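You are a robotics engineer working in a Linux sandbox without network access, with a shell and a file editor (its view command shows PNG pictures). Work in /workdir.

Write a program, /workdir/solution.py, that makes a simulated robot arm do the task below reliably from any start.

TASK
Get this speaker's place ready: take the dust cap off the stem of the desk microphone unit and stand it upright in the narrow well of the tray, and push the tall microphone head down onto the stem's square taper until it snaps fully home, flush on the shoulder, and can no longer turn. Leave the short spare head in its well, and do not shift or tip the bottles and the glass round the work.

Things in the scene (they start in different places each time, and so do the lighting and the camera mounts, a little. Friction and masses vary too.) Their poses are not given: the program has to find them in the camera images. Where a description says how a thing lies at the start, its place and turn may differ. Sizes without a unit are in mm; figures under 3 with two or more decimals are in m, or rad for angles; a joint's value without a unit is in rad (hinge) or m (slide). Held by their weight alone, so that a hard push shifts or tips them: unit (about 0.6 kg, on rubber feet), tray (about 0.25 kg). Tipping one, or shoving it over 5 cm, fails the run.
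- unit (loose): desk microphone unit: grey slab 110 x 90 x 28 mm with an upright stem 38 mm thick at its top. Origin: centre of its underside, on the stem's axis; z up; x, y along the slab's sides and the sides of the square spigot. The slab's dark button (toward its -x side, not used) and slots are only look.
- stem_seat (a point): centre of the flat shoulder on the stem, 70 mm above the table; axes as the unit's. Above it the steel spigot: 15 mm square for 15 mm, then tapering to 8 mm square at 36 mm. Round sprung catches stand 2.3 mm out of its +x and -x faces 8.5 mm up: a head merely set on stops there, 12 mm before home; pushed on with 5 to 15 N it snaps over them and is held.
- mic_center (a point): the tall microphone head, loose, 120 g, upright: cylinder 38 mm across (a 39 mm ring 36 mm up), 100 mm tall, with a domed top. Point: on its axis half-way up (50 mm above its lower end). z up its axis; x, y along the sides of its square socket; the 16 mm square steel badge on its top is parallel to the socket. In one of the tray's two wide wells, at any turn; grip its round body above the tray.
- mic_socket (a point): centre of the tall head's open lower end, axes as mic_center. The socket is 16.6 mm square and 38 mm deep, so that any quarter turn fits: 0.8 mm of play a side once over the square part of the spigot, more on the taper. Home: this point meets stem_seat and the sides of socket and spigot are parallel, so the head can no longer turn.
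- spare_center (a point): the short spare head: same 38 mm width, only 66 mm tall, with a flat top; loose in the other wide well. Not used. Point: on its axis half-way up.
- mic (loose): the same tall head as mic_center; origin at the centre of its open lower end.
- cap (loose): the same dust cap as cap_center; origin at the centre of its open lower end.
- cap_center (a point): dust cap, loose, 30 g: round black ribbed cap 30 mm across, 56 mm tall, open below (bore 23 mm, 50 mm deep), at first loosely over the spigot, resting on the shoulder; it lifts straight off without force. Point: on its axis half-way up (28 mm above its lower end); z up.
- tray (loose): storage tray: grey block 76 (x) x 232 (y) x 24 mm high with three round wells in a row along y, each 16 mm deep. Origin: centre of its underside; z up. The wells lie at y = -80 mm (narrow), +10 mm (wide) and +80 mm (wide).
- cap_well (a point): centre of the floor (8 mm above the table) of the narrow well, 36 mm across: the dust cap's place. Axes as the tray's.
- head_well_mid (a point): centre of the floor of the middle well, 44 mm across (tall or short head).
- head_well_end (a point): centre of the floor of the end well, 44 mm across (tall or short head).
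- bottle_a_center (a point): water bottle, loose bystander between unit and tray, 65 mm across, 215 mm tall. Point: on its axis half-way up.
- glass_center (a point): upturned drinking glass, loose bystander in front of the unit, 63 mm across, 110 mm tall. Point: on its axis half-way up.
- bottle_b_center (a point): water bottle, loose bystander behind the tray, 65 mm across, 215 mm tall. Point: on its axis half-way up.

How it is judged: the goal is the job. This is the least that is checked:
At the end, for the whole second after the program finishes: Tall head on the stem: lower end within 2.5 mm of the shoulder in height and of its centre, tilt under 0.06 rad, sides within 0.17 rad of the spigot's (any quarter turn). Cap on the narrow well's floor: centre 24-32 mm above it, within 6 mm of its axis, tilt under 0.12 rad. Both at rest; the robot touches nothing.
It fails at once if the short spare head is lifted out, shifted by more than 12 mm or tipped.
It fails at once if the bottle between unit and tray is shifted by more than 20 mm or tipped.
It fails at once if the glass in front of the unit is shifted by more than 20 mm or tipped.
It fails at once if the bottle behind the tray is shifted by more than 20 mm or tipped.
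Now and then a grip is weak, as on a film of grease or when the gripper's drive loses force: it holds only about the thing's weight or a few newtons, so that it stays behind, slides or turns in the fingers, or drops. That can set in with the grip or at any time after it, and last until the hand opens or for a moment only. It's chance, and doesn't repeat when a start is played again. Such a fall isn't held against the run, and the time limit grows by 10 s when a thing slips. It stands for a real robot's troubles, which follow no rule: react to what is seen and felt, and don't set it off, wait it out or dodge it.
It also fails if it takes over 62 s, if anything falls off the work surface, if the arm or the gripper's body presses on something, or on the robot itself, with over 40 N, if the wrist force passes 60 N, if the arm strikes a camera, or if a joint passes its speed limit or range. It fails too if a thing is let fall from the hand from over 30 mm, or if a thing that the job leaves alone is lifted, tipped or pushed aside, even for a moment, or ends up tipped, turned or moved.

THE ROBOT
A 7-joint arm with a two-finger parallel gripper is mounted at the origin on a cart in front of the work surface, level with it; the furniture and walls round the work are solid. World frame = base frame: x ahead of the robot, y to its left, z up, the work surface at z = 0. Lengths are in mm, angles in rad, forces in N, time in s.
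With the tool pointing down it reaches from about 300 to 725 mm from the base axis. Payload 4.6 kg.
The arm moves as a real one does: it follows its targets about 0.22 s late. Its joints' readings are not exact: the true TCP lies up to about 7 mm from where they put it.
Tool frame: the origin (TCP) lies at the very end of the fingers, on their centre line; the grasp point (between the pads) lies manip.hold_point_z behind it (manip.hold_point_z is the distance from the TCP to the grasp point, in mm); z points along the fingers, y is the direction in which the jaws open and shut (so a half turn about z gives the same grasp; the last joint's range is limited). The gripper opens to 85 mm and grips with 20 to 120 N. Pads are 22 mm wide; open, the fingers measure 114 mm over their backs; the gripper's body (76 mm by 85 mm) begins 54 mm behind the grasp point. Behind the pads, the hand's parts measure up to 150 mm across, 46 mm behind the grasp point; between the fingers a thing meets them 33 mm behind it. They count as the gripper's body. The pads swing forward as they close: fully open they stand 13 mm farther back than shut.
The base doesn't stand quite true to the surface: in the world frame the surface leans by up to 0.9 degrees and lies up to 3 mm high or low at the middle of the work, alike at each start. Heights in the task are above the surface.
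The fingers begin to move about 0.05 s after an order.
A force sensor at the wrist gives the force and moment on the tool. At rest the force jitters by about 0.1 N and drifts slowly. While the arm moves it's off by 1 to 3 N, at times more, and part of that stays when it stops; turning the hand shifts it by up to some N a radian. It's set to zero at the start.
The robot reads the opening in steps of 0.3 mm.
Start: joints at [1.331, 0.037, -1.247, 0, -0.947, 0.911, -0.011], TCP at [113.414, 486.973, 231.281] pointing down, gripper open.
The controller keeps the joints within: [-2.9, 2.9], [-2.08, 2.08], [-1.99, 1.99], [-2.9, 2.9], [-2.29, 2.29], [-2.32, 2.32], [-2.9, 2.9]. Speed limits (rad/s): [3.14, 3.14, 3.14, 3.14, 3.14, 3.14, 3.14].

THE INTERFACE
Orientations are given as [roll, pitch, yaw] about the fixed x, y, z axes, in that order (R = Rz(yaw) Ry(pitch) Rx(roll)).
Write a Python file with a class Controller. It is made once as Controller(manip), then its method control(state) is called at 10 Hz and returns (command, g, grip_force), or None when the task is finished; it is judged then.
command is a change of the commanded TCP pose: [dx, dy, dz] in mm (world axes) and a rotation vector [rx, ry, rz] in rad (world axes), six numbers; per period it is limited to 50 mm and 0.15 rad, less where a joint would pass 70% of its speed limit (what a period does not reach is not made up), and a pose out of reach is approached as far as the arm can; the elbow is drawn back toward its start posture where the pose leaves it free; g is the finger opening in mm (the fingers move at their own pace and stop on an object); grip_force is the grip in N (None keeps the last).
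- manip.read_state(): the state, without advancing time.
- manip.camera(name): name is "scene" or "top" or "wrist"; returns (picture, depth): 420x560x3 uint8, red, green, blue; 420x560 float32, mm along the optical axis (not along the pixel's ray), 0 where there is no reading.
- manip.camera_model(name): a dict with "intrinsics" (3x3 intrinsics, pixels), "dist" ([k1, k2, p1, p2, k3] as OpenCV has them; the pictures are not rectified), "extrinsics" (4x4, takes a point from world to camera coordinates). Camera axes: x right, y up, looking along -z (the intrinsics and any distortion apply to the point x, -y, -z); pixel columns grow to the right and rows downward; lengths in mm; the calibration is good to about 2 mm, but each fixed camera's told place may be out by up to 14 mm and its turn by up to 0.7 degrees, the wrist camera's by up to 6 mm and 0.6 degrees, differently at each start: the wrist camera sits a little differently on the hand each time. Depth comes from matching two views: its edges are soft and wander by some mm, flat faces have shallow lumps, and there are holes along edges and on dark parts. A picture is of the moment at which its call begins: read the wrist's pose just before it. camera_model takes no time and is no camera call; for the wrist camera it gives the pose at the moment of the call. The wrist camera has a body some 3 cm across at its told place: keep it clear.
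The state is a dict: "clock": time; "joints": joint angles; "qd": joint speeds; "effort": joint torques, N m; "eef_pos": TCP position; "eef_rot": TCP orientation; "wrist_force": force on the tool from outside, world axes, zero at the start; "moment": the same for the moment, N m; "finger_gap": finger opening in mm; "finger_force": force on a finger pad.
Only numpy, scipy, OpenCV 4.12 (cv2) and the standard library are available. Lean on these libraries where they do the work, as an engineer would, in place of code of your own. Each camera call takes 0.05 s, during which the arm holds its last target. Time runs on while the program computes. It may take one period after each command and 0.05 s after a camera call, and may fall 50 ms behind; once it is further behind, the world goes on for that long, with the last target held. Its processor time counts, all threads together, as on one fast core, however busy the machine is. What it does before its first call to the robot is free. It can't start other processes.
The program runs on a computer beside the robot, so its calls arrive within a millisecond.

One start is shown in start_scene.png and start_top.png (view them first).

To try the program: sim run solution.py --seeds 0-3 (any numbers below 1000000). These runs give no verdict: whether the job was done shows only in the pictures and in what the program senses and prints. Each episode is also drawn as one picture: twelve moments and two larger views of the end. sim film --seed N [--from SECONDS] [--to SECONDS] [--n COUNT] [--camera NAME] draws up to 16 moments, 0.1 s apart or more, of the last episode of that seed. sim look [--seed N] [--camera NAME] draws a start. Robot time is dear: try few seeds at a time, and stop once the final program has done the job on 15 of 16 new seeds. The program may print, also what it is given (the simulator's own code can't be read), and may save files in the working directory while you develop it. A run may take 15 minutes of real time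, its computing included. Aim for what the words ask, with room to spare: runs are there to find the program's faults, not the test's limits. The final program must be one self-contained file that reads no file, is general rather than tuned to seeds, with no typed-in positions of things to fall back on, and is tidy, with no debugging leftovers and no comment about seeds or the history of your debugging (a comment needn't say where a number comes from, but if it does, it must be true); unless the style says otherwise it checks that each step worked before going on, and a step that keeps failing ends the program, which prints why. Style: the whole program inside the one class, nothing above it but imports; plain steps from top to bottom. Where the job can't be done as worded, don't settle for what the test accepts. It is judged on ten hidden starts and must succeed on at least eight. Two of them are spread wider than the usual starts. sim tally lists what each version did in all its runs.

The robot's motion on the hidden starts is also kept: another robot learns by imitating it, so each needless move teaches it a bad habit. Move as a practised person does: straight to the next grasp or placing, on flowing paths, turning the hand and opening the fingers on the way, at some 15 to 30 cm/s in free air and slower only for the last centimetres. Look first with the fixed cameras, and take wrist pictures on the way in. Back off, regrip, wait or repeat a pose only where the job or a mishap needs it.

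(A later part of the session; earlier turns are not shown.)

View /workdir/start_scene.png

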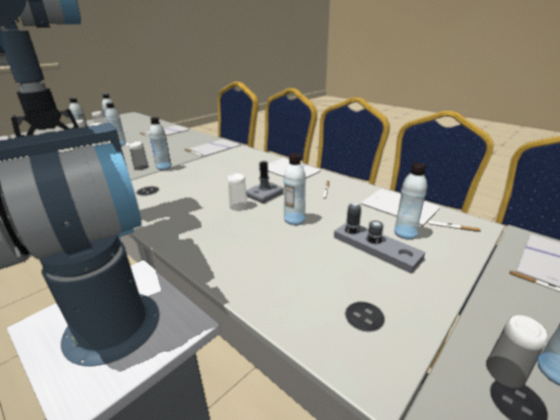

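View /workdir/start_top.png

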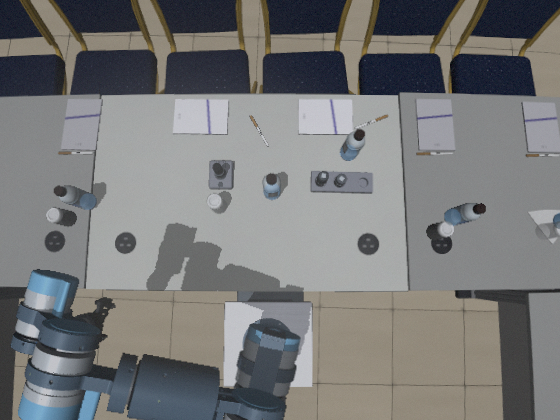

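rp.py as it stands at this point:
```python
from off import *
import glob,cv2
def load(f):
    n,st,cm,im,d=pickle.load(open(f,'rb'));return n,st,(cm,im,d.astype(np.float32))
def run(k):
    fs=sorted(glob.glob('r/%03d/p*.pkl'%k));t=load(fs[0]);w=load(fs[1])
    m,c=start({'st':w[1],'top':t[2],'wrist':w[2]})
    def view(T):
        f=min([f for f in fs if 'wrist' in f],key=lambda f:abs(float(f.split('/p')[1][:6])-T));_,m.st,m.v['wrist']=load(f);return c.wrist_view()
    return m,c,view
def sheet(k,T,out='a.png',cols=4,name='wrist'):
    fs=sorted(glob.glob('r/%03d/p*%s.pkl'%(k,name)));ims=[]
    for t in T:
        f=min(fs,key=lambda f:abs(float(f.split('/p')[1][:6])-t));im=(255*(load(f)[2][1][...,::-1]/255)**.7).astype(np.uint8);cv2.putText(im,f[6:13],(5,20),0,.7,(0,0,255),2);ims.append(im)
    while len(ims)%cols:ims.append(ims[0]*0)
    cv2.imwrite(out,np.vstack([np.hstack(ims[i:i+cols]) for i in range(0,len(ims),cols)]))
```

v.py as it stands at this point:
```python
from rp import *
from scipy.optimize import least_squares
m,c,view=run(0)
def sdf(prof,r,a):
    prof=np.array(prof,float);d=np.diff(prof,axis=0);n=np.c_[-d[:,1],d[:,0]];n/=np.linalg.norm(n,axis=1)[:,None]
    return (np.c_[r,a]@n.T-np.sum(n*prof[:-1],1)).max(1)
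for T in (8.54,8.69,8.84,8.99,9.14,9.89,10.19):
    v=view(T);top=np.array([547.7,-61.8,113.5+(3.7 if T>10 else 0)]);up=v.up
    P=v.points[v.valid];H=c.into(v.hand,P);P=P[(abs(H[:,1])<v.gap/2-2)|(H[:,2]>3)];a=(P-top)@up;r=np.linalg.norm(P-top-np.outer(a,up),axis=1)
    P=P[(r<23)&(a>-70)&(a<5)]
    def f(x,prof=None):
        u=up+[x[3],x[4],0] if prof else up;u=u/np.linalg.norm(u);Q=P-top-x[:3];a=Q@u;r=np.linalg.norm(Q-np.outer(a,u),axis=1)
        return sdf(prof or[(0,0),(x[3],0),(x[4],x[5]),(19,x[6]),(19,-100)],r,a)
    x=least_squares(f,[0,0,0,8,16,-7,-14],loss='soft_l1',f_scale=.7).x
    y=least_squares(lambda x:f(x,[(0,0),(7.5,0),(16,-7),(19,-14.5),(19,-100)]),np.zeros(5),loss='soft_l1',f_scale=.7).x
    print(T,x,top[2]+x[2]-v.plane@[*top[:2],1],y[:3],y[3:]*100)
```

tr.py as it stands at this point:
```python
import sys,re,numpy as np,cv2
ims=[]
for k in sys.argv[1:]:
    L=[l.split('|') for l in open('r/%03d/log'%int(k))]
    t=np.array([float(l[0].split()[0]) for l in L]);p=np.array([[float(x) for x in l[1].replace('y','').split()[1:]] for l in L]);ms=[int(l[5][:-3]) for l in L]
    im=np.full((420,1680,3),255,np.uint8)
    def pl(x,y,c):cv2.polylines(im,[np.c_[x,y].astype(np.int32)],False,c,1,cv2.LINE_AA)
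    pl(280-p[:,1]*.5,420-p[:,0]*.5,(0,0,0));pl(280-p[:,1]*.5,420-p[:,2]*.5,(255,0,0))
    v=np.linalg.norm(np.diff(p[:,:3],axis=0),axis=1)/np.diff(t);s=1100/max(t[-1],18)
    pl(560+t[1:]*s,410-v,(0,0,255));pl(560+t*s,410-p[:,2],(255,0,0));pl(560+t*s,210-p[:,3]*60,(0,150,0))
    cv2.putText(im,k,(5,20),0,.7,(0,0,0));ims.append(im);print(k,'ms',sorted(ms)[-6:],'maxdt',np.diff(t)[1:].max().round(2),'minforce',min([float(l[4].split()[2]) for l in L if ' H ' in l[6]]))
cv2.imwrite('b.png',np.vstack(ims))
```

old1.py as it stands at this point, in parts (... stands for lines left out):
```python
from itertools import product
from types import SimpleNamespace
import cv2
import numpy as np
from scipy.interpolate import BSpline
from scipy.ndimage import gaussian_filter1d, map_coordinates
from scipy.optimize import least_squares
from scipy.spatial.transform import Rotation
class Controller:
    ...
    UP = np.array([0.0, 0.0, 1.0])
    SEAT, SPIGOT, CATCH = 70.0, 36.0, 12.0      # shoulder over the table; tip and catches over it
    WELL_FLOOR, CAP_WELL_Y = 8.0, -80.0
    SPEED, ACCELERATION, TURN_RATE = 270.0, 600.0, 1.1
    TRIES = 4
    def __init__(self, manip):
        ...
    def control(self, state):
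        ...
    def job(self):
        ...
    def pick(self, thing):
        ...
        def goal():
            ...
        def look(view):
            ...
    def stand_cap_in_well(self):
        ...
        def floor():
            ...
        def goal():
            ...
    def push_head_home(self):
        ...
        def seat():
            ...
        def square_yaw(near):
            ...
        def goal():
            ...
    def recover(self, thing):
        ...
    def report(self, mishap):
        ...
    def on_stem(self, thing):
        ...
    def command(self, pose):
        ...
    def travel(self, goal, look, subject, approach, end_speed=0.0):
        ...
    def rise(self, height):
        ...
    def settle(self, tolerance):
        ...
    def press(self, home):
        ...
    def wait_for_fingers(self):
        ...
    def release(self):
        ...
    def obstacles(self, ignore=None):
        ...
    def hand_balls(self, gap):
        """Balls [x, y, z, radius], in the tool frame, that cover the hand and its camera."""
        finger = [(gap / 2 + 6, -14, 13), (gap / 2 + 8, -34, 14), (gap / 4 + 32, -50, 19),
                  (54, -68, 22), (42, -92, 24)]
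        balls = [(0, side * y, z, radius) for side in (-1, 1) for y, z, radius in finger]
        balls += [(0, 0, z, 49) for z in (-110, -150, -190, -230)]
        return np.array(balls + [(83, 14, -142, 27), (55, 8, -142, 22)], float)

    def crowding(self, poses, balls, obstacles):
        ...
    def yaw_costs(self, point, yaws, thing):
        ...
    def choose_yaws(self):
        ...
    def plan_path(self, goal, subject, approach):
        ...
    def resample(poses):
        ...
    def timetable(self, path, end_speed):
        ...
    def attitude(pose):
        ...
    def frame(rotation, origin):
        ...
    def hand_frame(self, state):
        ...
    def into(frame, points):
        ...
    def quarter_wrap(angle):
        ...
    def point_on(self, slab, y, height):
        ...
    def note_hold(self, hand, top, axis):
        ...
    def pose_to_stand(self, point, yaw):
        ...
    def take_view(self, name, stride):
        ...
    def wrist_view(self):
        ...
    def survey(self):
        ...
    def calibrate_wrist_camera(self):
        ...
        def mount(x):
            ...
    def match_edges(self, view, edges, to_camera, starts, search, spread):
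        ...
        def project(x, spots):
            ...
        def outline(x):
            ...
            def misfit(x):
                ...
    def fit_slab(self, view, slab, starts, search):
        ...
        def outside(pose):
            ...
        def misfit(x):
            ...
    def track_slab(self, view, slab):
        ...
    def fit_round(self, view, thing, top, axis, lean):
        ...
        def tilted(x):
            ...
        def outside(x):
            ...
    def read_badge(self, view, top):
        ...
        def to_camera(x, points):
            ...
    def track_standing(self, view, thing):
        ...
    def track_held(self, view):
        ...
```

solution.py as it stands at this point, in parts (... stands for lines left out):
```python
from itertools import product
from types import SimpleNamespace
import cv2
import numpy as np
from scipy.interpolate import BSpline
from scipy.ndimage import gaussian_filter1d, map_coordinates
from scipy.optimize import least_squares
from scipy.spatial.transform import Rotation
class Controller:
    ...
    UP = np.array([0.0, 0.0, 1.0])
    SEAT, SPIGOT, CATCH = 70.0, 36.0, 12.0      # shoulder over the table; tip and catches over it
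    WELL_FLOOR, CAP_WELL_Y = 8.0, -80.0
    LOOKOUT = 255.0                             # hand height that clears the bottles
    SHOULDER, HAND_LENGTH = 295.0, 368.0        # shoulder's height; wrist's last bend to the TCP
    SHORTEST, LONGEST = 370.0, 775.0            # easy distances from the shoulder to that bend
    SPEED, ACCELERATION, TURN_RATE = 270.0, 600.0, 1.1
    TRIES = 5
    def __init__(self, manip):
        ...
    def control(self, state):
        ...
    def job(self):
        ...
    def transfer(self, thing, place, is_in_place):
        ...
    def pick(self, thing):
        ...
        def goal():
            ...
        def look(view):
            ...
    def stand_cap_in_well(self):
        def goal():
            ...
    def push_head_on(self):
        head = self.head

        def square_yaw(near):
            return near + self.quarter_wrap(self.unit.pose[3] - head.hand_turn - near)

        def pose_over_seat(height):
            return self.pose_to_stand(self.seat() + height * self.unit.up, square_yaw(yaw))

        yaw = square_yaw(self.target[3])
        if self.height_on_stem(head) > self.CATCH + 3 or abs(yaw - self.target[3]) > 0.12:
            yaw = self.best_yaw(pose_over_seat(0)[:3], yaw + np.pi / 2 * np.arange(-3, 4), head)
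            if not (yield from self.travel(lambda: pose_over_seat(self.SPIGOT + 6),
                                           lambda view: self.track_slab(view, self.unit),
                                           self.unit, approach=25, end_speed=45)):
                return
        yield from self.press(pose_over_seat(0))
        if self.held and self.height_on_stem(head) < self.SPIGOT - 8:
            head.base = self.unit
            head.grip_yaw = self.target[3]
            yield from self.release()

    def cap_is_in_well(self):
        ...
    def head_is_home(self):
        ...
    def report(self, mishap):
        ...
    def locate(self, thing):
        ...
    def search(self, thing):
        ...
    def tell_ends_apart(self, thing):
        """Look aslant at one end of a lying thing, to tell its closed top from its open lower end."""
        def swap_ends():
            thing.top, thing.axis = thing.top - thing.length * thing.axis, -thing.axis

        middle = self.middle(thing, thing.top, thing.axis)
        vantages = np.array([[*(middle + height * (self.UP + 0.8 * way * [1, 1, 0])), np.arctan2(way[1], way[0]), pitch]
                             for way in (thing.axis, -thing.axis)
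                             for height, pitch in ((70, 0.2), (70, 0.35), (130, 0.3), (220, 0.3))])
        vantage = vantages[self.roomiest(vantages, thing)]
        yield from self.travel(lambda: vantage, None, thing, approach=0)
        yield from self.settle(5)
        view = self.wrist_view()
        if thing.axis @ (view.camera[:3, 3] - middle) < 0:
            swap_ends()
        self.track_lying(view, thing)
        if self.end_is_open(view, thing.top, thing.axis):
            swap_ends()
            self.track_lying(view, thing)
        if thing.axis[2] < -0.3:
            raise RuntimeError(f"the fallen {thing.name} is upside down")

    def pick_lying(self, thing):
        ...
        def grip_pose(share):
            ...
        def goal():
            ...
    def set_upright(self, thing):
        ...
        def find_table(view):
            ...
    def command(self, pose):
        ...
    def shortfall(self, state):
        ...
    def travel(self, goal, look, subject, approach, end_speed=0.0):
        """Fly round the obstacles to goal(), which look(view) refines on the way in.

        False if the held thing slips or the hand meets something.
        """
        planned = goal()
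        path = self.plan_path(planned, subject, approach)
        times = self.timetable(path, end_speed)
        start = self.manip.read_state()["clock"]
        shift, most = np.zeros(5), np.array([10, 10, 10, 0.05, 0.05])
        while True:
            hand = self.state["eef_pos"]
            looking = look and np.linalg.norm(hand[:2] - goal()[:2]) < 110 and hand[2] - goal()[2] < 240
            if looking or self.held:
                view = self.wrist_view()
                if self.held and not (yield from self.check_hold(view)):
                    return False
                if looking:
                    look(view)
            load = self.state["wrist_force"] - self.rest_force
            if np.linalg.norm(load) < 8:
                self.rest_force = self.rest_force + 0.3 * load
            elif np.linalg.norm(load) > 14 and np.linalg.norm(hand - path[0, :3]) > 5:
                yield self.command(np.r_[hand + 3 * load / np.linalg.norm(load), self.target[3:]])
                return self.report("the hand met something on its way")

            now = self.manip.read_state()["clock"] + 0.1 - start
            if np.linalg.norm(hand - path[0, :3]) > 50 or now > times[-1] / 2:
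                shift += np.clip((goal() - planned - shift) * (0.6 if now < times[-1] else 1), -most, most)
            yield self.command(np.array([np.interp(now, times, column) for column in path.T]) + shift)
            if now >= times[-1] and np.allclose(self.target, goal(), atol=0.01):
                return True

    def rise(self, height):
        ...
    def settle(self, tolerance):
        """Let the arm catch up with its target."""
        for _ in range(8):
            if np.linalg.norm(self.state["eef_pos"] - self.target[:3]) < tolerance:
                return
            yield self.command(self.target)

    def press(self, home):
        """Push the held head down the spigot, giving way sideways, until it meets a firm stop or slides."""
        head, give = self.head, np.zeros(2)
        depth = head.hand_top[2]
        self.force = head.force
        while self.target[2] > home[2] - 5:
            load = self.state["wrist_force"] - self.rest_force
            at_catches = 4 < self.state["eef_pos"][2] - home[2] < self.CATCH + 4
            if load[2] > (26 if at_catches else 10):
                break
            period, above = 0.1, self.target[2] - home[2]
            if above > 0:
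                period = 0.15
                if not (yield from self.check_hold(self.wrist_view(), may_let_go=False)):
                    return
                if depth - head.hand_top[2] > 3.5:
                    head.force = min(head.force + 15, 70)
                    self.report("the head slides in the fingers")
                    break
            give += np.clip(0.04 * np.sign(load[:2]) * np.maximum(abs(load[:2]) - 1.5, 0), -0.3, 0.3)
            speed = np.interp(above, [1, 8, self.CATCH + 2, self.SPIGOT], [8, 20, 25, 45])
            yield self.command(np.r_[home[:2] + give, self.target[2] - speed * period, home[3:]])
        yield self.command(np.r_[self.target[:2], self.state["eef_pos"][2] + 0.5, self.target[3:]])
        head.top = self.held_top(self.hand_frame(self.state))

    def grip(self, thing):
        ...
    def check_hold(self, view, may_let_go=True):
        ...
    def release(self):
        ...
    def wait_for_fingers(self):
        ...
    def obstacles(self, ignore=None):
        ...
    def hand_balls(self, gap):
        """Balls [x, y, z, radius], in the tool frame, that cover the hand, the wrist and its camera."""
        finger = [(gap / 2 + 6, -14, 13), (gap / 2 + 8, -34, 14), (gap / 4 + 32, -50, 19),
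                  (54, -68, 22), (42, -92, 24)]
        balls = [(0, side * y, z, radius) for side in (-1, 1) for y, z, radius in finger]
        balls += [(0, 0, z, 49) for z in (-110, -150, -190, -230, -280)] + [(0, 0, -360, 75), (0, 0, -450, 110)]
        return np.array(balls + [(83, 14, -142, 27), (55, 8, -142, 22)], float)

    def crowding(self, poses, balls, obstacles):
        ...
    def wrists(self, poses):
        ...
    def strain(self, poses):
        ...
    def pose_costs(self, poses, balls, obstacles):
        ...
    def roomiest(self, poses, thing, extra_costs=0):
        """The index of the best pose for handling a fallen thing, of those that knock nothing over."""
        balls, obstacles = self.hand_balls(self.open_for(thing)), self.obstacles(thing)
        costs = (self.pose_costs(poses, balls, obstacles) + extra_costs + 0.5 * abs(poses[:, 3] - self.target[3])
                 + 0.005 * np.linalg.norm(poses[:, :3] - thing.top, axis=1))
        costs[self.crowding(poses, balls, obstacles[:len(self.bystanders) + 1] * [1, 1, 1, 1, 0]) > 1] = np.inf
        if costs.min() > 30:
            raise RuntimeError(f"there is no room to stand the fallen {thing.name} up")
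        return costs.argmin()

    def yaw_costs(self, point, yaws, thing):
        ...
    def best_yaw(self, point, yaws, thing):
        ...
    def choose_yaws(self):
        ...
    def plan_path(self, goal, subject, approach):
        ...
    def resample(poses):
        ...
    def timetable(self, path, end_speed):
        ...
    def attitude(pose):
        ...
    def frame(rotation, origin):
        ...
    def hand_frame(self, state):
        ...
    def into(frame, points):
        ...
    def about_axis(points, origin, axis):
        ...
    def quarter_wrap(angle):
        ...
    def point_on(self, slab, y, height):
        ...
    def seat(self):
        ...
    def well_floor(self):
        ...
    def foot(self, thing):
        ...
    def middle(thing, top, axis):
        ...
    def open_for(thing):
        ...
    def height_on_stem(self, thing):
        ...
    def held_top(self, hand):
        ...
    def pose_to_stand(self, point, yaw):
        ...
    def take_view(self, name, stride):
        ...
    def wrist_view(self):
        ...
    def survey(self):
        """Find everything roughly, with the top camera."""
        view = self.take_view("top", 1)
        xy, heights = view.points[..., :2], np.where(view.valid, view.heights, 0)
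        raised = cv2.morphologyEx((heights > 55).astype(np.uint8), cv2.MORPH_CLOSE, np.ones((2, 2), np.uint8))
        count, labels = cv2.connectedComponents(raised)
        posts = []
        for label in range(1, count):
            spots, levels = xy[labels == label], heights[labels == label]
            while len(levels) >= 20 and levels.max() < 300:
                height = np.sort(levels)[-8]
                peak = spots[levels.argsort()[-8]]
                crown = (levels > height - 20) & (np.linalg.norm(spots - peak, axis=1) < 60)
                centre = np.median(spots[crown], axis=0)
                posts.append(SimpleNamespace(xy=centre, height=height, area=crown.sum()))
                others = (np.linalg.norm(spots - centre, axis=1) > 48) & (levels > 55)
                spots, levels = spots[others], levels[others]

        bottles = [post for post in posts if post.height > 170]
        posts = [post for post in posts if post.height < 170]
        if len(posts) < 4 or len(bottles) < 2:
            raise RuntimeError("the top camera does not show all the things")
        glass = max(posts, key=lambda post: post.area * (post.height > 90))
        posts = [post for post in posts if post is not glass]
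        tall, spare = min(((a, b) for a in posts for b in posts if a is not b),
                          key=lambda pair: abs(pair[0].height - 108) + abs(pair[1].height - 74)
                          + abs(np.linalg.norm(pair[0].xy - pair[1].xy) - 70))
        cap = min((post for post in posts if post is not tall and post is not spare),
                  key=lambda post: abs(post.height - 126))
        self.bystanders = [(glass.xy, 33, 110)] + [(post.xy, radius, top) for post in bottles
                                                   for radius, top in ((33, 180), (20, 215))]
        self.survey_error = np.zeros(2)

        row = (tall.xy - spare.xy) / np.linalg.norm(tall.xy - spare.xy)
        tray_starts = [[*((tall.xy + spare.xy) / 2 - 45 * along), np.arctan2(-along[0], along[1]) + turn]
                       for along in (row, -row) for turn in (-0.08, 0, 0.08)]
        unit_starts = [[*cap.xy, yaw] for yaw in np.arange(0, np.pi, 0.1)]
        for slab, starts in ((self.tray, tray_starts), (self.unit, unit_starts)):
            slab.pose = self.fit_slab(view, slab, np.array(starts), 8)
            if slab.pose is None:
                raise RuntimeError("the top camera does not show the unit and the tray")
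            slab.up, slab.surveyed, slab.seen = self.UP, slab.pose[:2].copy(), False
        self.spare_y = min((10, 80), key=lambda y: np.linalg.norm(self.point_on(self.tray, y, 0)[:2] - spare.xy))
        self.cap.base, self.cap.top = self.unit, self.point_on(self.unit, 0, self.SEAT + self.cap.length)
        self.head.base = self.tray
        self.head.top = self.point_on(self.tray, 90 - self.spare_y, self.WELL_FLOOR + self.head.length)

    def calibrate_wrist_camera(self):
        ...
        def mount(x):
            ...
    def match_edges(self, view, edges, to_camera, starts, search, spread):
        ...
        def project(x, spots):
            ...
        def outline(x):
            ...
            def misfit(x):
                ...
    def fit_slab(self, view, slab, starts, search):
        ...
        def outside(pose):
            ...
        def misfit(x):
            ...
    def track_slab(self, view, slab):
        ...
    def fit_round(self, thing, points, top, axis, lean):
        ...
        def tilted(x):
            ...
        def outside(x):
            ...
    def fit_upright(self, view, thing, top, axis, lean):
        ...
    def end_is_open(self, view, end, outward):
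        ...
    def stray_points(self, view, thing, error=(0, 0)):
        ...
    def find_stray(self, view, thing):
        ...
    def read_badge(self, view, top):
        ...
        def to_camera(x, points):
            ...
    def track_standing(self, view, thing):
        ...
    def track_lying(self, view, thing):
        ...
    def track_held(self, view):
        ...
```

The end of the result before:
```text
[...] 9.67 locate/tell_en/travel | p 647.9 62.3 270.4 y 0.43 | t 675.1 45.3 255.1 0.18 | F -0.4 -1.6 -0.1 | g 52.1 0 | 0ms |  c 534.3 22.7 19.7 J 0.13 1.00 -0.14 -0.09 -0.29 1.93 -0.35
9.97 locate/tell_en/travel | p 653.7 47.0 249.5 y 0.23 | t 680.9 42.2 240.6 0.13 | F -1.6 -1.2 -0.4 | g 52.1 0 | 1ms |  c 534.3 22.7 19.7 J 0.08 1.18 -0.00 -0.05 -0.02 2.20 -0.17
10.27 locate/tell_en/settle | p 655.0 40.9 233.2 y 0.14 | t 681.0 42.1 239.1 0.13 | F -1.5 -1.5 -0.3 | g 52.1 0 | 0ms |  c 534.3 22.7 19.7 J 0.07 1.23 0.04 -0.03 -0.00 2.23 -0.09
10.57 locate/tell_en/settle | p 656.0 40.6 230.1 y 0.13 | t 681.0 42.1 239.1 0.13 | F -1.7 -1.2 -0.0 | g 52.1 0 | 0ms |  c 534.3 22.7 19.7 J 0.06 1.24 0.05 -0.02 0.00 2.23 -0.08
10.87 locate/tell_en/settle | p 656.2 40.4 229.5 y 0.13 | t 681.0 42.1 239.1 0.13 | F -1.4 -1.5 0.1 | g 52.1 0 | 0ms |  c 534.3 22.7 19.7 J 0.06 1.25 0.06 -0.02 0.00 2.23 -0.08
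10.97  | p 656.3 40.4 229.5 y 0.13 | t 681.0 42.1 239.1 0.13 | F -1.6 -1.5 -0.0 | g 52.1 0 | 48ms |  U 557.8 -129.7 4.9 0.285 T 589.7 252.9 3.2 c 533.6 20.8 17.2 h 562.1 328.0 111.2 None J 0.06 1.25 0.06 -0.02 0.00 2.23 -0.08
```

```bash
cd /workdir; python3 - <<'E'
s=open('solution.py').read()
def rep(a,b):
    global s
    assert s.count(a)==1,a
    s=s.replace(a,b)
def between(a,b,new):
    global s
    i=s.index(a);j=s.index(b,i) if b else len(s)
    s=s[:i]+new+s[j:]
rep("[(0, 0, -360, 75), (0, 0, -450, 110)]","[(0, 0, -self.HAND_LENGTH, 138)]")
rep("(-110, -150, -190, -230, -280)","(-110, -150, -190, -230)")
between("        vantages = np.array(","        vantage = vantages[",'''        vantages = np.array([[*(middle + height * self.UP + aside * way * [1, 1, 0]), np.arctan2(way[1], way[0]), pitch]
                             for way in (thing.axis, -thing.axis)
                             for height, aside, pitch in ((70, 55, 0.2), (140, 90, 0.15), (235, 100, 0.05))])
''')
rep('''        if costs.min() > 30:
''','''        costs[self.strain(poses) > 20] = np.inf
        if costs.min() > 30:
''')
rep("of those that knock nothing over","of those in reach that knock nothing over")
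rep("yield from self.press(pose_over_seat(0))","yield from self.press(lambda: pose_over_seat(0))")
between("    def press(","            load = self.state[\"wrist_force\"] - self.rest_force\n            at_",'''    def press(self, home_pose):
        """Push the held head down the spigot, giving way sideways, until it meets a firm stop or slides."""
        head, home, give = self.head, home_pose(), np.zeros(2)
        depth = head.hand_top[2]
        self.force = head.force
        while self.target[2] > home[2] - 5:
''')
rep('''                    break
            give +=''','''                    break
                if head.hand_top[2] - depth > 1.5:
                    depth, home[2] = head.hand_top[2], home_pose()[2]
            give +=''')
rep('''                posts.append(SimpleNamespace(xy=centre, height=height, area=crown.sum()))
''','''                around = heights[view.valid & (abs(np.hypot(*(xy - centre).T).T - 31) < 6)]
                posts.append(SimpleNamespace(xy=centre, height=height, area=crown.sum(),
                                             on_slab=np.mean(abs(around - 26) < 11)))
''')
between("        glass = max(posts","        self.bystanders =",'''        tall, spare = min(((a, b) for a in posts for b in posts if a is not b),
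                          key=lambda pair: abs(pair[0].height - 108) + abs(pair[1].height - 74)
                          + abs(np.linalg.norm(pair[0].xy - pair[1].xy) - 70) - 40 * (pair[0].on_slab + pair[1].on_slab))
        posts = [post for post in posts if post is not tall and post is not spare]
        cap = max(posts, key=lambda post: post.on_slab - abs(post.height - 126) / 100)
        glass = max((post for post in posts if post is not cap), key=lambda post: post.area)
''')
open('solution.py','w').write(s)
E
cat > v.py <<'E'
from rp import *
for i in range(10):start(pickle.load(open('d/s%d.pkl'%i,'rb')))
for k in range(2,12):run(k)
E
OMP_NUM_THREADS=1 python3 v.py
cat > inj2.py <<'E'
Logged = Controller
class Controller(Logged):
    done=(); on=None
    def control(s, st):
        r=Logged.control(s,st)
        h=s.held
        if h is None: s.on=None
        elif r is not None:
            key=h.name+('press' if h is s.head and s.height_on_stem(h)<30 else 'lift')
            if key not in s.done: s.done+=(key,); s.on=key
            if s.on: return r[0],2*h.radius+1.5,r[2]
        return r
E
cat solution.py tail.py inj2.py > dbg.py; sim run dbg.py --seeds 9; ./goi 8 cap 90
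```

```text
[503.06 189.9    0.48   2.64] [551.63 -72.29   0.41   0.18] 80 5 [ 3.13 -2.97  0.82] [ 0.4 -0.6 -0.6] [0.27 0.13 0.01]
[517.18 -84.56  -4.67   0.5 ] [513.03 215.33  -2.78  -0.07] 10 5 [2.29 3.43 0.04] [1.1 1.1 1. ] [0.57 0.12 0.01]
[483.11 273.54   4.44   2.69] [ 541.09 -149.73    4.05   -0.39] 10 5 [ 4.57 -0.7  -1.4 ] [0.5 1.1 1.1] [0.27 0.12 0.01]
[ 397.21 -233.33   -4.46    2.85] [593.69 184.65  -6.62  -0.36] 80 5 [-3.87 -1.96 -3.62] [0.8 1.7 2. ] [0.24 0.13 0.01]
[ 446.17 -172.49   10.73    0.1 ] [419.14 217.93   6.87  -0.29] 80 5 [-0.59 -0.99  1.48] [1.2 1.3 1.8] [0.23 0.13 0.02]
[483.67 233.01  -8.56   2.68] [ 512.79 -144.02   -8.13   -0.27] 10 5 [-0.95 -0.4  -5.74] [ 0.3 -0.9 -1.4] [0.21 0.12 0.01]
[409.94 259.38   8.03   3.02] [ 533.35 -228.38   12.41   -0.14] 10 5 [-0.2  -2.35  3.32] [1.1 1.4 1.4] [0.25 0.12 0.02]
[ 502.98 -264.03   -3.09    2.89] [483.33 125.49  -3.81   0.25] 80 5 [-0.25  1.88  0.23] [ 0.3 -0.5 -0.6] [0.23 0.12 0.02]
[ 560.58 -124.2     9.8     0.27] [592.67 258.     7.9    0.35] 10 5 [ 0.72 -2.67  1.04] [1.1 1.6 1.5] [0.23 0.12 0.02]
[389.36 309.89   0.92   0.26] [ 544.75 -147.14    1.64   -0.11] 80 5 [1.38 2.12 0.4 ] [ 0.4 -0.8 -0.9] [0.22 0.13 0.01]
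[518.33 -85.78  -4.61   0.45] [511.63 216.73  -2.78  -0.07] 10 5 [2.24 3.48 0.  ] [1.1 1.1 1. ] [0.23 0.13 0.01]
[ 398.4  -233.38   -4.68    2.87] [595.16 186.03  -6.83  -0.38] 80 5 [-3.95 -1.9  -3.65] [0.8 1.8 2.1] [0.22 0.12 0.01]
[484.22 273.68   4.45   2.71] [ 541.8  -148.24    4.04   -0.37] 10 5 [ 4.61 -0.83 -1.39] [0.5 1.1 1.2] [0.23 0.11 0.01]
[ 445.09 -175.56   10.6     0.07] [419.02 216.58   6.66  -0.3 ] 80 5 [-0.55 -1.03  1.45] [1.1 1.3 1.8] [0.2  0.13 0.02]
[484.33 236.35  -8.59   2.76] [ 511.7  -144.32   -8.12   -0.27] 10 5 [-0.9  -0.35 -5.73] [ 0.3 -0.9 -1.3] [0.2  0.12 0.02]
[408.17 259.22   8.37   3.05] [ 533.06 -228.32   12.33   -0.14] 10 5 [-0.22 -2.33  3.26] [1.  1.4 1.4] [0.22 0.12 0.01]
[ 502.92 -262.4    -3.1     2.87] [482.61 125.07  -3.82   0.26] 80 5 [-0.3   1.78  0.13] [ 0.3 -0.5 -0.6] [0.2  0.13 0.02]
[408.17 259.22   8.37   3.05] [ 533.06 -228.32   12.33   -0.14] 10 5 [-0.16 -2.32  3.3 ] [1.  1.4 1.4] [0.22 0.11 0.01]
[ 561.84 -124.18    9.75    0.28] [593.72 258.41   7.99   0.35] 10 5 [ 0.73 -2.7   1.02] [1.1 1.6 1.5] [0.33 0.09 0.01]
[390.2  312.08   0.81   0.31] [ 543.98 -147.29    1.71   -0.11] 80 5 [1.42 2.07 0.38] [ 0.4 -0.8 -0.9] [0.22 0.13 0.01]
seed 9: ran (27.64 s, 0.54 s of it while the program computed)
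  peaks (forces smoothed over 0.04 s; joint_speed as a share of its limit): {'wrist_N': 25.59, 'joint_speed': 0.28}
  printed:
    log /workdir/r/012
    5.3 s: the grip on the cap is weak
    5.7 s: the cap is not in its place yet
    13.4 s: the grip on the head is weak
    13.8 s: the head is not in its place yet
    19.8 s: the head is not in its place yet
    Done: the cap stands in its well and the head is home.
seed 9 drawn, picture: /workdir/pics/film_25_9.png
1 run
seed 8: ran (18.87 s, 0.37 s of it while the program computed)
  peaks (forces smoothed over 0.04 s; joint_speed as a share of its limit): {'wrist_N': 8.97, 'joint_speed': 0.19}
  printed:
    log /workdir/r/013
    5.2 s: the cap slipped from the fingers
    Stopped: the fallen cap cannot be found
seed 8 drawn, picture: /workdir/pics/film_26_8.png
1 run
```

View /workdir/pics/film_26_8.png

```bash
cd /workdir; python3 tr.py 12; awk '$1>17' r/012/log | sed 's/transfe.//; s/ U .* h / h /; s/ J.*//' | cut -c1-200 | head -60;  awk '$1>5' r/013/log | awk 'NR%5==0' | cut -c1-120
```

View /workdir/b.png

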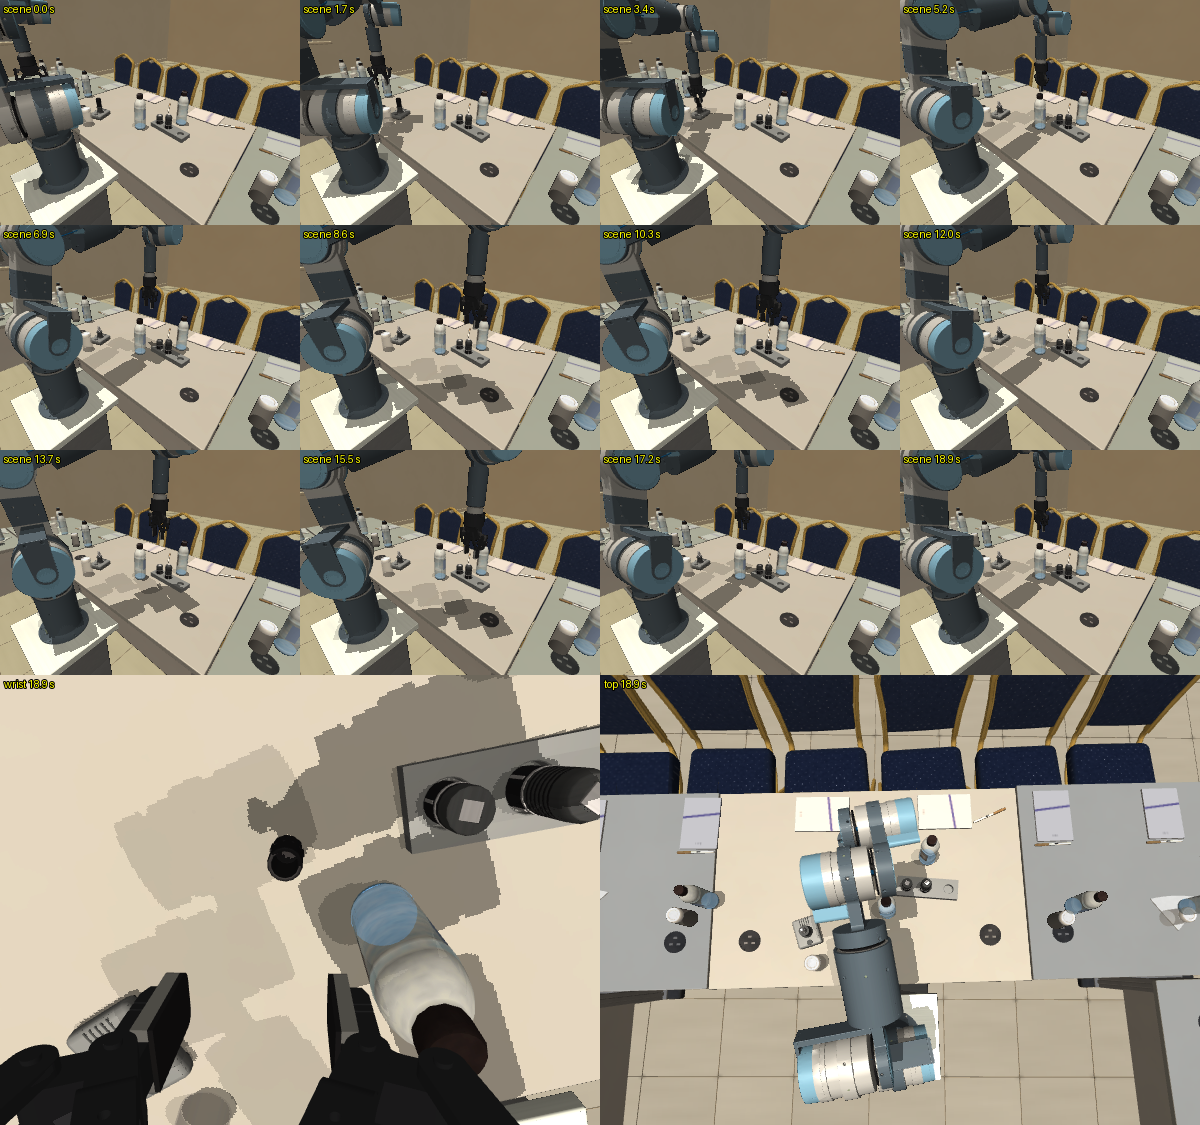

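```text
12 ms [103, 104, 117, 141, 176, 2035] maxdt 0.2 minforce 0.0
17.14 push_he/travel | p 535.1 -51.1 235.5 y 1.91 | t 553.3 -119.5 218.6 1.99 | F 0.1 0.7 -1.3 | g 36.6 38 | 97ms | H -0.6 -0.3 -36.3 ax -0.009 -0.014 ht -0.141 h 534.9 -51.8 271.8 1.773
17.29 push_he/travel | p 542.6 -80.6 230.8 y 1.95 | t 556.3 -129.6 204.5 2.00 | F 0.4 -0.2 -1.9 | g 36.6 38 | 84ms | H -0.5 -0.3 -36.2 ax -0.009 -0.014 ht -0.140 h 542.5 -81.1 267.1 1.805
17.44 push_he/travel | p 549.3 -104.8 224.2 y 1.97 | t 556.1 -129.8 190.5 2.00 | F -0.3 0.2 -0.7 | g 36.6 38 | 77ms | H -0.6 -0.2 -36.3 ax -0.010 -0.012 ht -0.140 h 549.3 -105.4 260.5 1.833
17.59 push_he/travel | p 553.8 -120.7 213.7 y 1.99 | t 555.9 -129.9 181.2 1.99 | F 0.2 0.1 -1.4 | g 36.6 38 | 90ms | H -0.5 -0.2 -36.3 ax -0.010 -0.014 ht -0.141 h 553.7 -121.3 250.0 1.851
17.74 push_he/travel | p 555.6 -127.1 199.8 y 2.00 | t 556.0 -129.9 181.0 1.99 | F -0.1 0.5 -1.6 | g 36.6 38 | 84ms | H -0.4 -0.1 -36.2 ax -0.009 -0.009 ht -0.141 h 555.7 -127.5 236.0 1.855
17.89 push_he/press | p 555.9 -128.8 188.2 y 1.99 | t 556.4 -130.3 174.3 1.99 | F -0.4 0.9 -2.2 | g 36.6 38 | 72ms | H -0.6 -0.2 -36.2 ax -0.011 -0.010 ht -0.141 h 555.9 -129.4 224.4 1.854
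18.04 push_he/press | p 556.0 -129.3 183.2 y 1.99 | t 556.4 -130.3 167.6 1.99 | F -0.0 0.9 -1.4 | g 36.6 38 | 51ms | H -0.7 -0.2 -36.3 ax -0.011 -0.011 ht -0.141 h 556.1 -130.0 219.4 1.853
18.19 push_he/press | p 556.4 -129.8 178.0 y 1.99 | t 556.4 -130.3 161.9 1.99 | F -0.8 1.4 -1.2 | g 36.6 38 | 67ms | H -0.5 -0.2 -36.2 ax -0.010 -0.012 ht -0.141 h 556.4 -130.4 214.2 1.853
18.34 push_he/press | p 556.4 -130.0 171.7 y 1.99 | t 556.4 -130.3 156.9 1.99 | F -0.4 0.7 -1.2 | g 36.6 38 | 69ms | H -0.6 -0.3 -36.2 ax -0.010 -0.012 ht -0.141 h 556.4 -130.7 207.9 1.853
18.49 push_he/press | p 556.4 -130.1 165.6 y 1.99 | t 556.4 -130.3 152.7 1.99 | F -0.4 1.0 -1.7 | g 36.6 38 | 78ms | H -0.7 -0.2 -36.2 ax -0.012 -0.011 ht -0.141 h 556.6 -130.8 201.8 1.853
18.64 push_he/press | p 556.5 -130.1 160.3 y 1.99 | t 556.4 -130.3 149.0 1.99 | F -0.5 0.8 -0.1 | g 39.2 0 | 65ms | H -0.4 -0.3 -30.7 ax -0.007 -0.013 ht -0.137 h 556.4 -130.6 191.0 1.856
18.79 push_he/press | p 556.6 -130.1 155.7 y 1.99 | t 556.4 -130.3 146.9 1.99 | F -0.3 0.8 0.2 | g 39.5 0 | 63ms | H -1.8 -0.5 -28.0 ax -0.014 -0.015 ht -0.136 h 556.8 -132.0 183.6 1.858
18.94 push_he/press | p 556.5 -130.1 151.5 y 1.99 | t 556.4 -130.3 146.1 1.99 | F -0.1 1.6 0.2 | g 39.5 0 | 1ms | H -1.8 -0.5 -28.0 ax -0.014 -0.015 ht -0.136 h 556.8 -132.0 183.6 1.858
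19.04 push_he/press | p 556.5 -130.1 149.4 y 1.99 | t 556.4 -130.3 145.3 1.99 | F -0.1 0.8 -0.0 | g 39.5 0 | 1ms | H -1.8 -0.5 -28.0 ax -0.014 -0.015 ht -0.136 h 556.8 -132.0 183.6 1.858
19.14 push_he/press | p 556.5 -130.1 147.8 y 1.99 | t 556.4 -130.3 144.5 1.99 | F -0.4 0.5 0.2 | g 39.5 0 | 1ms | H -1.8 -0.5 -28.0 ax -0.014 -0.015 ht -0.136 h 556.8 -132.0 183.6 1.858
19.24 push_he/press | p 556.5 -130.1 146.7 y 1.99 | t 556.4 -130.3 143.7 1.99 | F -0.2 0.8 -0.1 | g 39.5 0 | 2ms | H -1.8 -0.5 -28.0 ax -0.014 -0.015 ht -0.136 h 556.8 -132.0 183.6 1.858
19.34 push_he/press | p 556.5 -130.1 145.7 y 1.99 | t 556.4 -130.3 142.9 1.99 | F 0.1 1.1 0.2 | g 39.5 0 | 1ms | H -1.8 -0.5 -28.0 ax -0.014 -0.015 ht -0.136 h 556.8 -132.0 183.6 1.858
19.44 push_he/press | p 556.5 -130.1 144.9 y 1.99 | t 556.4 -130.3 142.1 1.99 | F -0.2 1.2 -0.1 | g 39.5 0 | 1ms | H -1.8 -0.5 -28.0 ax -0.014 -0.015 ht -0.136 h 556.8 -132.0 183.6 1.858
19.54 push_he/press | p 556.5 -130.1 144.0 y 1.99 | t 556.4 -130.3 144.5 1.99 | F 0.1 0.8 -0.2 | g 39.5 0 | 0ms | H -1.8 -0.5 -28.0 ax -0.014 -0.015 ht -0.136 h 556.8 -132.0 183.6 1.858
19.64 push_he/release/wait_fo | p 556.5 -130.1 143.3 y 1.99 | t 556.4 -130.3 144.5 1.99 | F -0.4 1.1 -0.1 | g 39.5 0 | 0ms |  h 556.7 -132.0 171.2 1.858
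19.74 push_he/release/wait_fo | p 556.5 -130.1 143.2 y 1.99 | t 556.4 -130.3 144.5 1.99 | F -0.1 0.9 0.5 | g 45.4 0 | 0ms |  h 556.7 -132.0 171.2 1.858
19.84 pick/travel | p 556.4 -130.1 143.3 y 1.99 | t 556.4 -130.3 153.6 1.99 | F 0.1 1.0 0.1 | g 59.3 0 | 176ms |  h 562.2 -145.5 182.0 1.858
20.04 pick/travel | p 556.5 -130.1 144.3 y 1.99 | t 556.4 -130.3 176.1 1.99 | F 0.1 1.2 -0.3 | g 60.1 0 | 89ms |  h 562.0 -145.6 182.1 1.858
20.19 pick/travel | p 556.7 -130.2 149.9 y 1.99 | t 556.5 -130.8 206.6 1.99 | F 0.4 1.0 -0.9 | g 60.1 0 | 94ms |  h 562.2 -145.7 182.0 1.858
20.34 pick/travel | p 556.8 -130.2 165.8 y 1.99 | t 558.8 -136.7 224.0 1.99 | F -0.2 1.6 -1.3 | g 60.1 0 | 100ms |  h 562.1 -145.7 181.9 1.858
20.49 pick/travel | p 557.3 -130.6 190.9 y 1.99 | t 562.3 -145.7 212.4 1.99 | F 0.8 1.4 -0.6 | g 60.1 0 | 93ms |  h 562.6 -145.5 182.0 1.858
20.64 pick/travel | p 558.4 -134.1 212.8 y 1.99 | t 562.6 -145.9 189.9 1.99 | F 0.5 1.1 1.2 | g 60.1 0 | 70ms |  h 562.7 -145.8 182.1 1.858
20.79 pick/travel | p 560.7 -140.8 214.5 y 1.99 | t 562.5 -145.7 171.6 1.99 | F 0.1 0.9 -0.0 | g 60.1 0 | 102ms |  h 562.5 -145.6 182.0 1.861
20.94 pick/travel | p 562.2 -144.5 200.7 y 1.99 | t 562.5 -145.7 158.2 1.99 | F 0.5 0.3 0.2 | g 60.1 0 | 71ms |  h 562.4 -145.7 182.1 1.861
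21.09 pick/travel | p 562.4 -145.3 182.4 y 1.99 | t 562.3 -145.7 149.4 1.99 | F -0.2 1.0 -0.0 | g 60.1 0 | 78ms |  h 562.2 -145.6 181.9 1.861
21.24 pick/travel | p 562.5 -145.4 167.0 y 1.99 | t 562.2 -145.6 145.1 1.99 | F -0.0 0.9 -0.8 | g 60.1 0 | 82ms |  h 562.2 -145.6 181.8 1.861
21.39 pick/travel | p 562.4 -145.5 155.8 y 1.99 | t 562.2 -145.7 144.8 1.99 | F -0.6 0.6 -0.0 | g 60.1 0 | 94ms |  h 562.2 -145.7 181.8 1.861
21.54 pick/grip/settle | p 562.4 -145.5 149.0 y 1.99 | t 562.2 -145.7 144.8 1.99 | F -0.4 0.9 -0.6 | g 60.1 0 | 2ms |  h 562.2 -145.7 181.8 1.861
21.64 pick/grip/wait_fo | p 562.3 -145.5 146.8 y 1.99 | t 562.2 -145.7 144.8 1.99 | F -0.2 1.2 -0.2 | g 60.1 0 | 0ms |  h 562.2 -145.7 181.8 1.861
21.74 pick/grip/wait_fo | p 562.4 -145.5 145.9 y 1.99 | t 562.2 -145.7 144.8 1.99 | F -0.2 0.8 -0.3 | g 54.2 0 | 0ms |  h 562.2 -145.7 181.8 1.861
21.84 pick/grip/wait_fo | p 562.4 -145.5 145.5 y 1.99 | t 562.2 -145.7 144.8 1.99 | F -0.1 0.9 0.0 | g 39.2 0 | 0ms |  h 562.2 -145.7 181.8 1.861
21.94 pick/grip/wait_fo | p 562.5 -145.5 145.3 y 1.99 | t 562.2 -145.7 144.8 1.99 | F 0.5 2.1 0.6 | g 36.3 46 | 1ms |  h 562.2 -145.7 181.8 1.861
22.04 push_he/travel | p 562.5 -145.5 145.3 y 1.99 | t 562.2 -145.7 154.0 1.99 | F 0.4 2.2 1.3 | g 36.3 46 | 96ms | H -0.7 -0.5 -35.9 ax -0.106 -0.013 ht -0.132 h 562.3 -146.4 181.2 1.861
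22.19 push_he/travel | p 562.5 -145.5 145.2 y 1.99 | t 562.2 -145.7 176.4 1.99 | F 0.7 2.3 -0.7 | g 36.8 28 | 82ms | H -0.6 -0.3 -36.0 ax -0.148 -0.013 ht -0.132 h 562.4 -146.2 181.2 1.861
22.34 push_he/travel | p 562.5 -145.6 149.4 y 1.99 | t 562.0 -145.0 203.8 1.99 | F 0.4 0.9 -1.5 | g 36.3 47 | 61ms | H -0.0 -0.3 -34.9 ax -0.158 -0.014 ht -0.132 h 562.3 -145.7 184.3 1.861
22.49 push_he/travel | p 562.3 -145.5 165.5 y 1.99 | t 560.0 -141.0 220.7 1.99 | F -0.1 0.9 -2.1 | g 36.3 47 | 70ms | H 0.2 -0.2 -34.7 ax -0.162 -0.013 ht -0.132 h 562.1 -145.5 200.1 1.861
22.64 push_he/travel | p 562.6 -145.4 189.0 y 1.99 | t 557.2 -134.1 209.0 1.99 | F -0.1 0.6 -1.5 | g 36.3 47 | 78ms | H -0.1 -0.3 -34.9 ax -0.170 -0.014 ht -0.132 h 562.4 -145.6 223.9 1.861
22.79 push_he/travel | p 561.2 -143.0 209.2 y 1.99 | t 557.4 -134.7 194.4 1.99 | F -0.8 0.3 0.0 | g 36.3 47 | 75ms | H -0.1 -0.1 -34.8 ax -0.171 -0.012 ht -0.132 h 560.7 -142.2 244.0 1.861
22.94 push_he/travel | p 559.0 -138.0 212.1 y 1.99 | t 557.8 -134.7 184.3 1.99 | F -0.9 2.0 -1.7 | g 36.3 47 | 86ms | H -0.1 -0.2 -34.9 ax -0.171 -0.010 ht -0.132 h 557.9 -135.9 246.9 1.861
23.09 push_he/travel | p 557.8 -135.6 202.6 y 1.99 | t 557.8 -134.9 183.0 1.99 | F -0.7 0.2 -0.7 | g 36.3 47 | 67ms | H -0.0 -0.2 -34.7 ax -0.172 -0.011 ht -0.132 h 556.1 -131.9 237.1 1.861
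23.24 push_he/press | p 557.7 -135.1 191.9 y 1.99 | t 558.1 -135.3 176.3 1.99 | F -0.3 0.9 -1.7 | g 36.3 47 | 48ms | H -0.0 -0.1 -34.7 ax -0.172 -0.011 ht -0.132 h 555.6 -130.5 226.3 1.861
23.39 push_he/press | p 557.8 -134.8 185.9 y 1.99 | t 558.1 -135.3 169.6 1.99 | F 0.1 0.8 -1.7 | g 36.3 47 | 80ms | H -0.1 -0.2 -34.7 ax -0.173 -0.011 ht -0.132 h 555.4 -129.8 220.2 1.861
23.54 push_he/press | p 557.5 -135.0 180.0 y 1.99 | t 558.1 -135.3 163.9 1.99 | F 0.2 1.3 -1.0 | g 36.3 47 | 66ms | H -0.1 -0.3 -34.7 ax -0.173 -0.012 ht -0.168 h 554.9 -129.8 214.2 1.823
23.69 push_he/press | p 558.0 -135.0 173.7 y 1.99 | t 558.1 -135.3 158.9 1.99 | F -0.0 1.1 -1.5 | g 36.3 47 | 60ms | H -0.1 -0.3 -34.7 ax -0.172 -0.014 ht -0.185 h 555.3 -129.8 207.9 1.806
23.84 push_he/press | p 558.2 -135.1 168.0 y 1.99 | t 558.1 -135.3 154.6 1.99 | F 0.2 1.1 -1.8 | g 36.3 47 | 68ms | H 0.0 -0.3 -34.7 ax -0.171 -0.015 ht -0.194 h 555.4 -129.8 202.2 1.797
23.99 push_he/press | p 558.2 -135.2 162.5 y 1.99 | t 558.1 -135.3 150.9 1.99 | F 0.2 1.0 -1.5 | g 36.3 47 | 52ms | H 0.0 -0.3 -34.8 ax -0.170 -0.015 ht -0.194 h 555.5 -129.8 196.7 1.796
24.14 push_he/press | p 558.2 -135.1 157.6 y 1.99 | t 558.1 -135.3 147.7 1.99 | F -0.5 1.0 -1.7 | g 36.3 47 | 78ms | H -0.0 -0.4 -34.7 ax -0.171 -0.016 ht -0.194 h 555.5 -129.9 191.8 1.796
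24.29 push_he/press | p 558.3 -135.1 153.5 y 1.99 | t 558.1 -135.3 145.0 1.99 | F 0.9 1.5 -0.0 | g 36.3 47 | 55ms | H -0.0 -0.3 -34.8 ax -0.170 -0.015 ht -0.194 h 555.6 -129.8 187.8 1.796
24.44 push_he/press | p 558.6 -135.2 150.4 y 1.99 | t 558.1 -135.3 143.1 1.99 | F 0.3 1.3 2.5 | g 36.3 47 | 67ms | H 0.1 -0.3 -34.8 ax -0.169 -0.013 ht -0.199 h 555.8 -129.8 184.7 1.792
24.59 push_he/press | p 558.3 -135.2 146.9 y 1.99 | t 558.1 -135.3 141.6 1.99 | F 1.1 1.4 -2.2 | g 36.3 47 | 53ms | H 0.0 -0.2 -34.7 ax -0.170 -0.012 ht -0.199 h 555.6 -129.8 181.0 1.792
24.74 push_he/press | p 558.0 -135.1 144.3 y 1.99 | t 558.1 -135.3 140.4 1.99 | F 0.7 1.2 -2.3 | g 36.3 47 | 51ms | H 0.0 -0.4 -34.8 ax -0.170 -0.015 ht -0.199 h 555.3 -129.8 178.5 1.792
24.89 push_he/press | p 558.1 -135.1 142.7 y 1.99 | t 558.1 -135.3 139.6 1.99 | F -0.0 1.1 -1.4 | g 36.3 47 | 1ms | H 0.0 -0.4 -34.8 ax -0.170 -0.015 ht -0.199 h 555.3 -129.8 178.5 1.792
24.99 push_he/press | p 558.2 -135.1 141.9 y 1.99 | t 558.1 -135.3 138.8 1.99 | F -1.0 1.4 8.6 | g 36.3 48 | 1ms | H 0.0 -0.4 -34.8 ax -0.170 -0.015 ht -0.199 h 555.3 -129.8 178.5 1.792
25.09 push_he/press | p 558.8 -135.2 141.8 y 1.99 | t 558.1 -135.3 142.3 1.99 | F -3.4 1.3 19.0 | g 36.3 49 | 1ms | H 0.0 -0.4 -34.8 ax -0.170 -0.015 ht -0.199 h 555.3 -129.8 178.5 1.792
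25.19 push_he/release/wait_fo | p 559.2 -135.4 141.7 y 1.99 | t 558.1 -135.3 142.3 1.99 | F -4.9 2.1 26.2 | g 36.3 49 | 1ms |  h 556.3 -130.1 176.0 1.792
5.52 transfe/stand_c/travel/check_h/wait_fo | p 564.1 39.6 193.2 y -0.28 | t 565.0 35.4 192.8 -0.29 | F -0.5 4.5 -0.1 | 
6.07 transfe/locate/search/rise | p 565.6 35.7 209.7 y -0.29 | t 565.0 35.4 240.7 -0.29 | F -1.4 4.6 -0.6 | g 52.1 0 | 1
6.57 transfe/locate/search | p 565.1 35.5 250.1 y -0.29 | t 565.0 35.4 255.0 -0.29 | F -0.4 5.0 -0.0 | g 52.1 0 | 0ms | 
7.22 transfe/locate/search/travel | p 555.7 21.7 261.9 y -0.29 | t 521.3 -28.3 278.3 -0.29 | F -1.7 5.8 -0.5 | g 52.1 0 
7.72 transfe/locate/search/travel | p 493.6 -70.7 286.7 y -0.29 | t 445.5 -138.8 291.8 -0.29 | F -1.2 6.1 0.1 | g 52.1 0
8.22 transfe/locate/search/travel | p 418.3 -180.1 290.9 y -0.29 | t 377.3 -238.1 285.0 -0.29 | F -1.6 3.8 0.7 | g 52.1 
8.72 transfe/locate/search/travel | p 360.4 -263.1 280.6 y -0.29 | t 339.1 -293.8 268.8 -0.29 | F -0.1 5.1 -0.2 | g 52.1
9.22 transfe/locate/search/settle | p 335.0 -299.4 261.1 y -0.29 | t 333.1 -302.6 255.0 -0.29 | F -1.0 4.9 -0.4 | g 52.1
9.87 transfe/locate/search/travel | p 338.9 -293.5 258.7 y -0.29 | t 365.5 -246.8 274.2 -0.29 | F -1.3 4.3 0.1 | g 52.1 
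10.37 transfe/locate/search/travel | p 391.7 -203.8 283.0 y -0.29 | t 432.8 -131.2 291.1 -0.29 | F 0.2 5.3 -0.3 | g 52.1
10.87 transfe/locate/search/travel | p 458.7 -88.3 291.8 y -0.29 | t 499.1 -17.0 288.1 -0.29 | F -0.7 5.3 -0.8 | g 52.1 
11.37 transfe/locate/search/travel | p 518.6 15.8 285.1 y -0.29 | t 544.6 61.1 276.1 -0.29 | F -0.4 4.4 -0.3 | g 52.1 0 
11.87 transfe/locate/search/travel | p 553.5 76.2 269.1 y -0.29 | t 560.4 88.4 256.6 -0.29 | F -0.7 5.3 0.2 | g 52.1 0 |
12.47 transfe/locate/search/travel | p 560.6 88.6 255.7 y -0.29 | t 553.7 76.4 260.8 -0.29 | F -0.5 5.0 0.4 | g 52.1 0 |
12.97 transfe/locate/search/travel | p 535.7 42.8 272.4 y -0.29 | t 496.8 -25.4 286.9 -0.29 | F 0.0 5.1 -0.5 | g 52.1 0 
13.47 transfe/locate/search/travel | p 473.2 -70.2 291.1 y -0.29 | t 431.3 -142.6 290.4 -0.29 | F -1.5 5.3 0.3 | g 52.1 
13.97 transfe/locate/search/travel | p 411.2 -180.1 287.8 y -0.29 | t 381.9 -230.8 279.9 -0.29 | F -0.9 4.9 0.4 | g 52.1
14.47 transfe/locate/search/travel | p 371.0 -249.5 273.7 y -0.29 | t 360.7 -268.8 259.9 -0.29 | F -0.6 5.5 0.2 | g 52.1
14.97 transfe/locate/search/travel | p 360.4 -269.0 256.2 y -0.29 | t 362.1 -266.2 256.9 -0.29 | F -0.9 5.3 0.1 | g 52.1
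15.57 transfe/locate/search/travel | p 375.9 -242.2 266.4 y -0.29 | t 409.8 -178.8 283.1 -0.29 | F -1.0 5.1 -0.1 | g 52.
16.07 transfe/locate/search/travel | p 434.6 -135.1 289.1 y -0.29 | t 474.3 -60.7 291.5 -0.29 | F -1.2 4.2 0.2 | g 52.1 
16.57 transfe/locate/search/travel | p 497.1 -20.3 289.6 y -0.29 | t 528.0 37.8 282.8 -0.29 | F -1.3 3.8 -0.1 | g 52.1 0
17.07 transfe/locate/search/travel | p 540.8 60.9 277.4 y -0.29 | t 555.1 87.6 264.6 -0.29 | F -0.6 5.6 1.3 | g 52.1 0 |
17.57  | p 556.9 90.5 258.8 y -0.29 | t 557.5 91.8 255.0 -0.29 | F -0.9 5.1 0.1 | g 52.1 0 | 0ms |  U 394.4 321.7 4.1 0.
```

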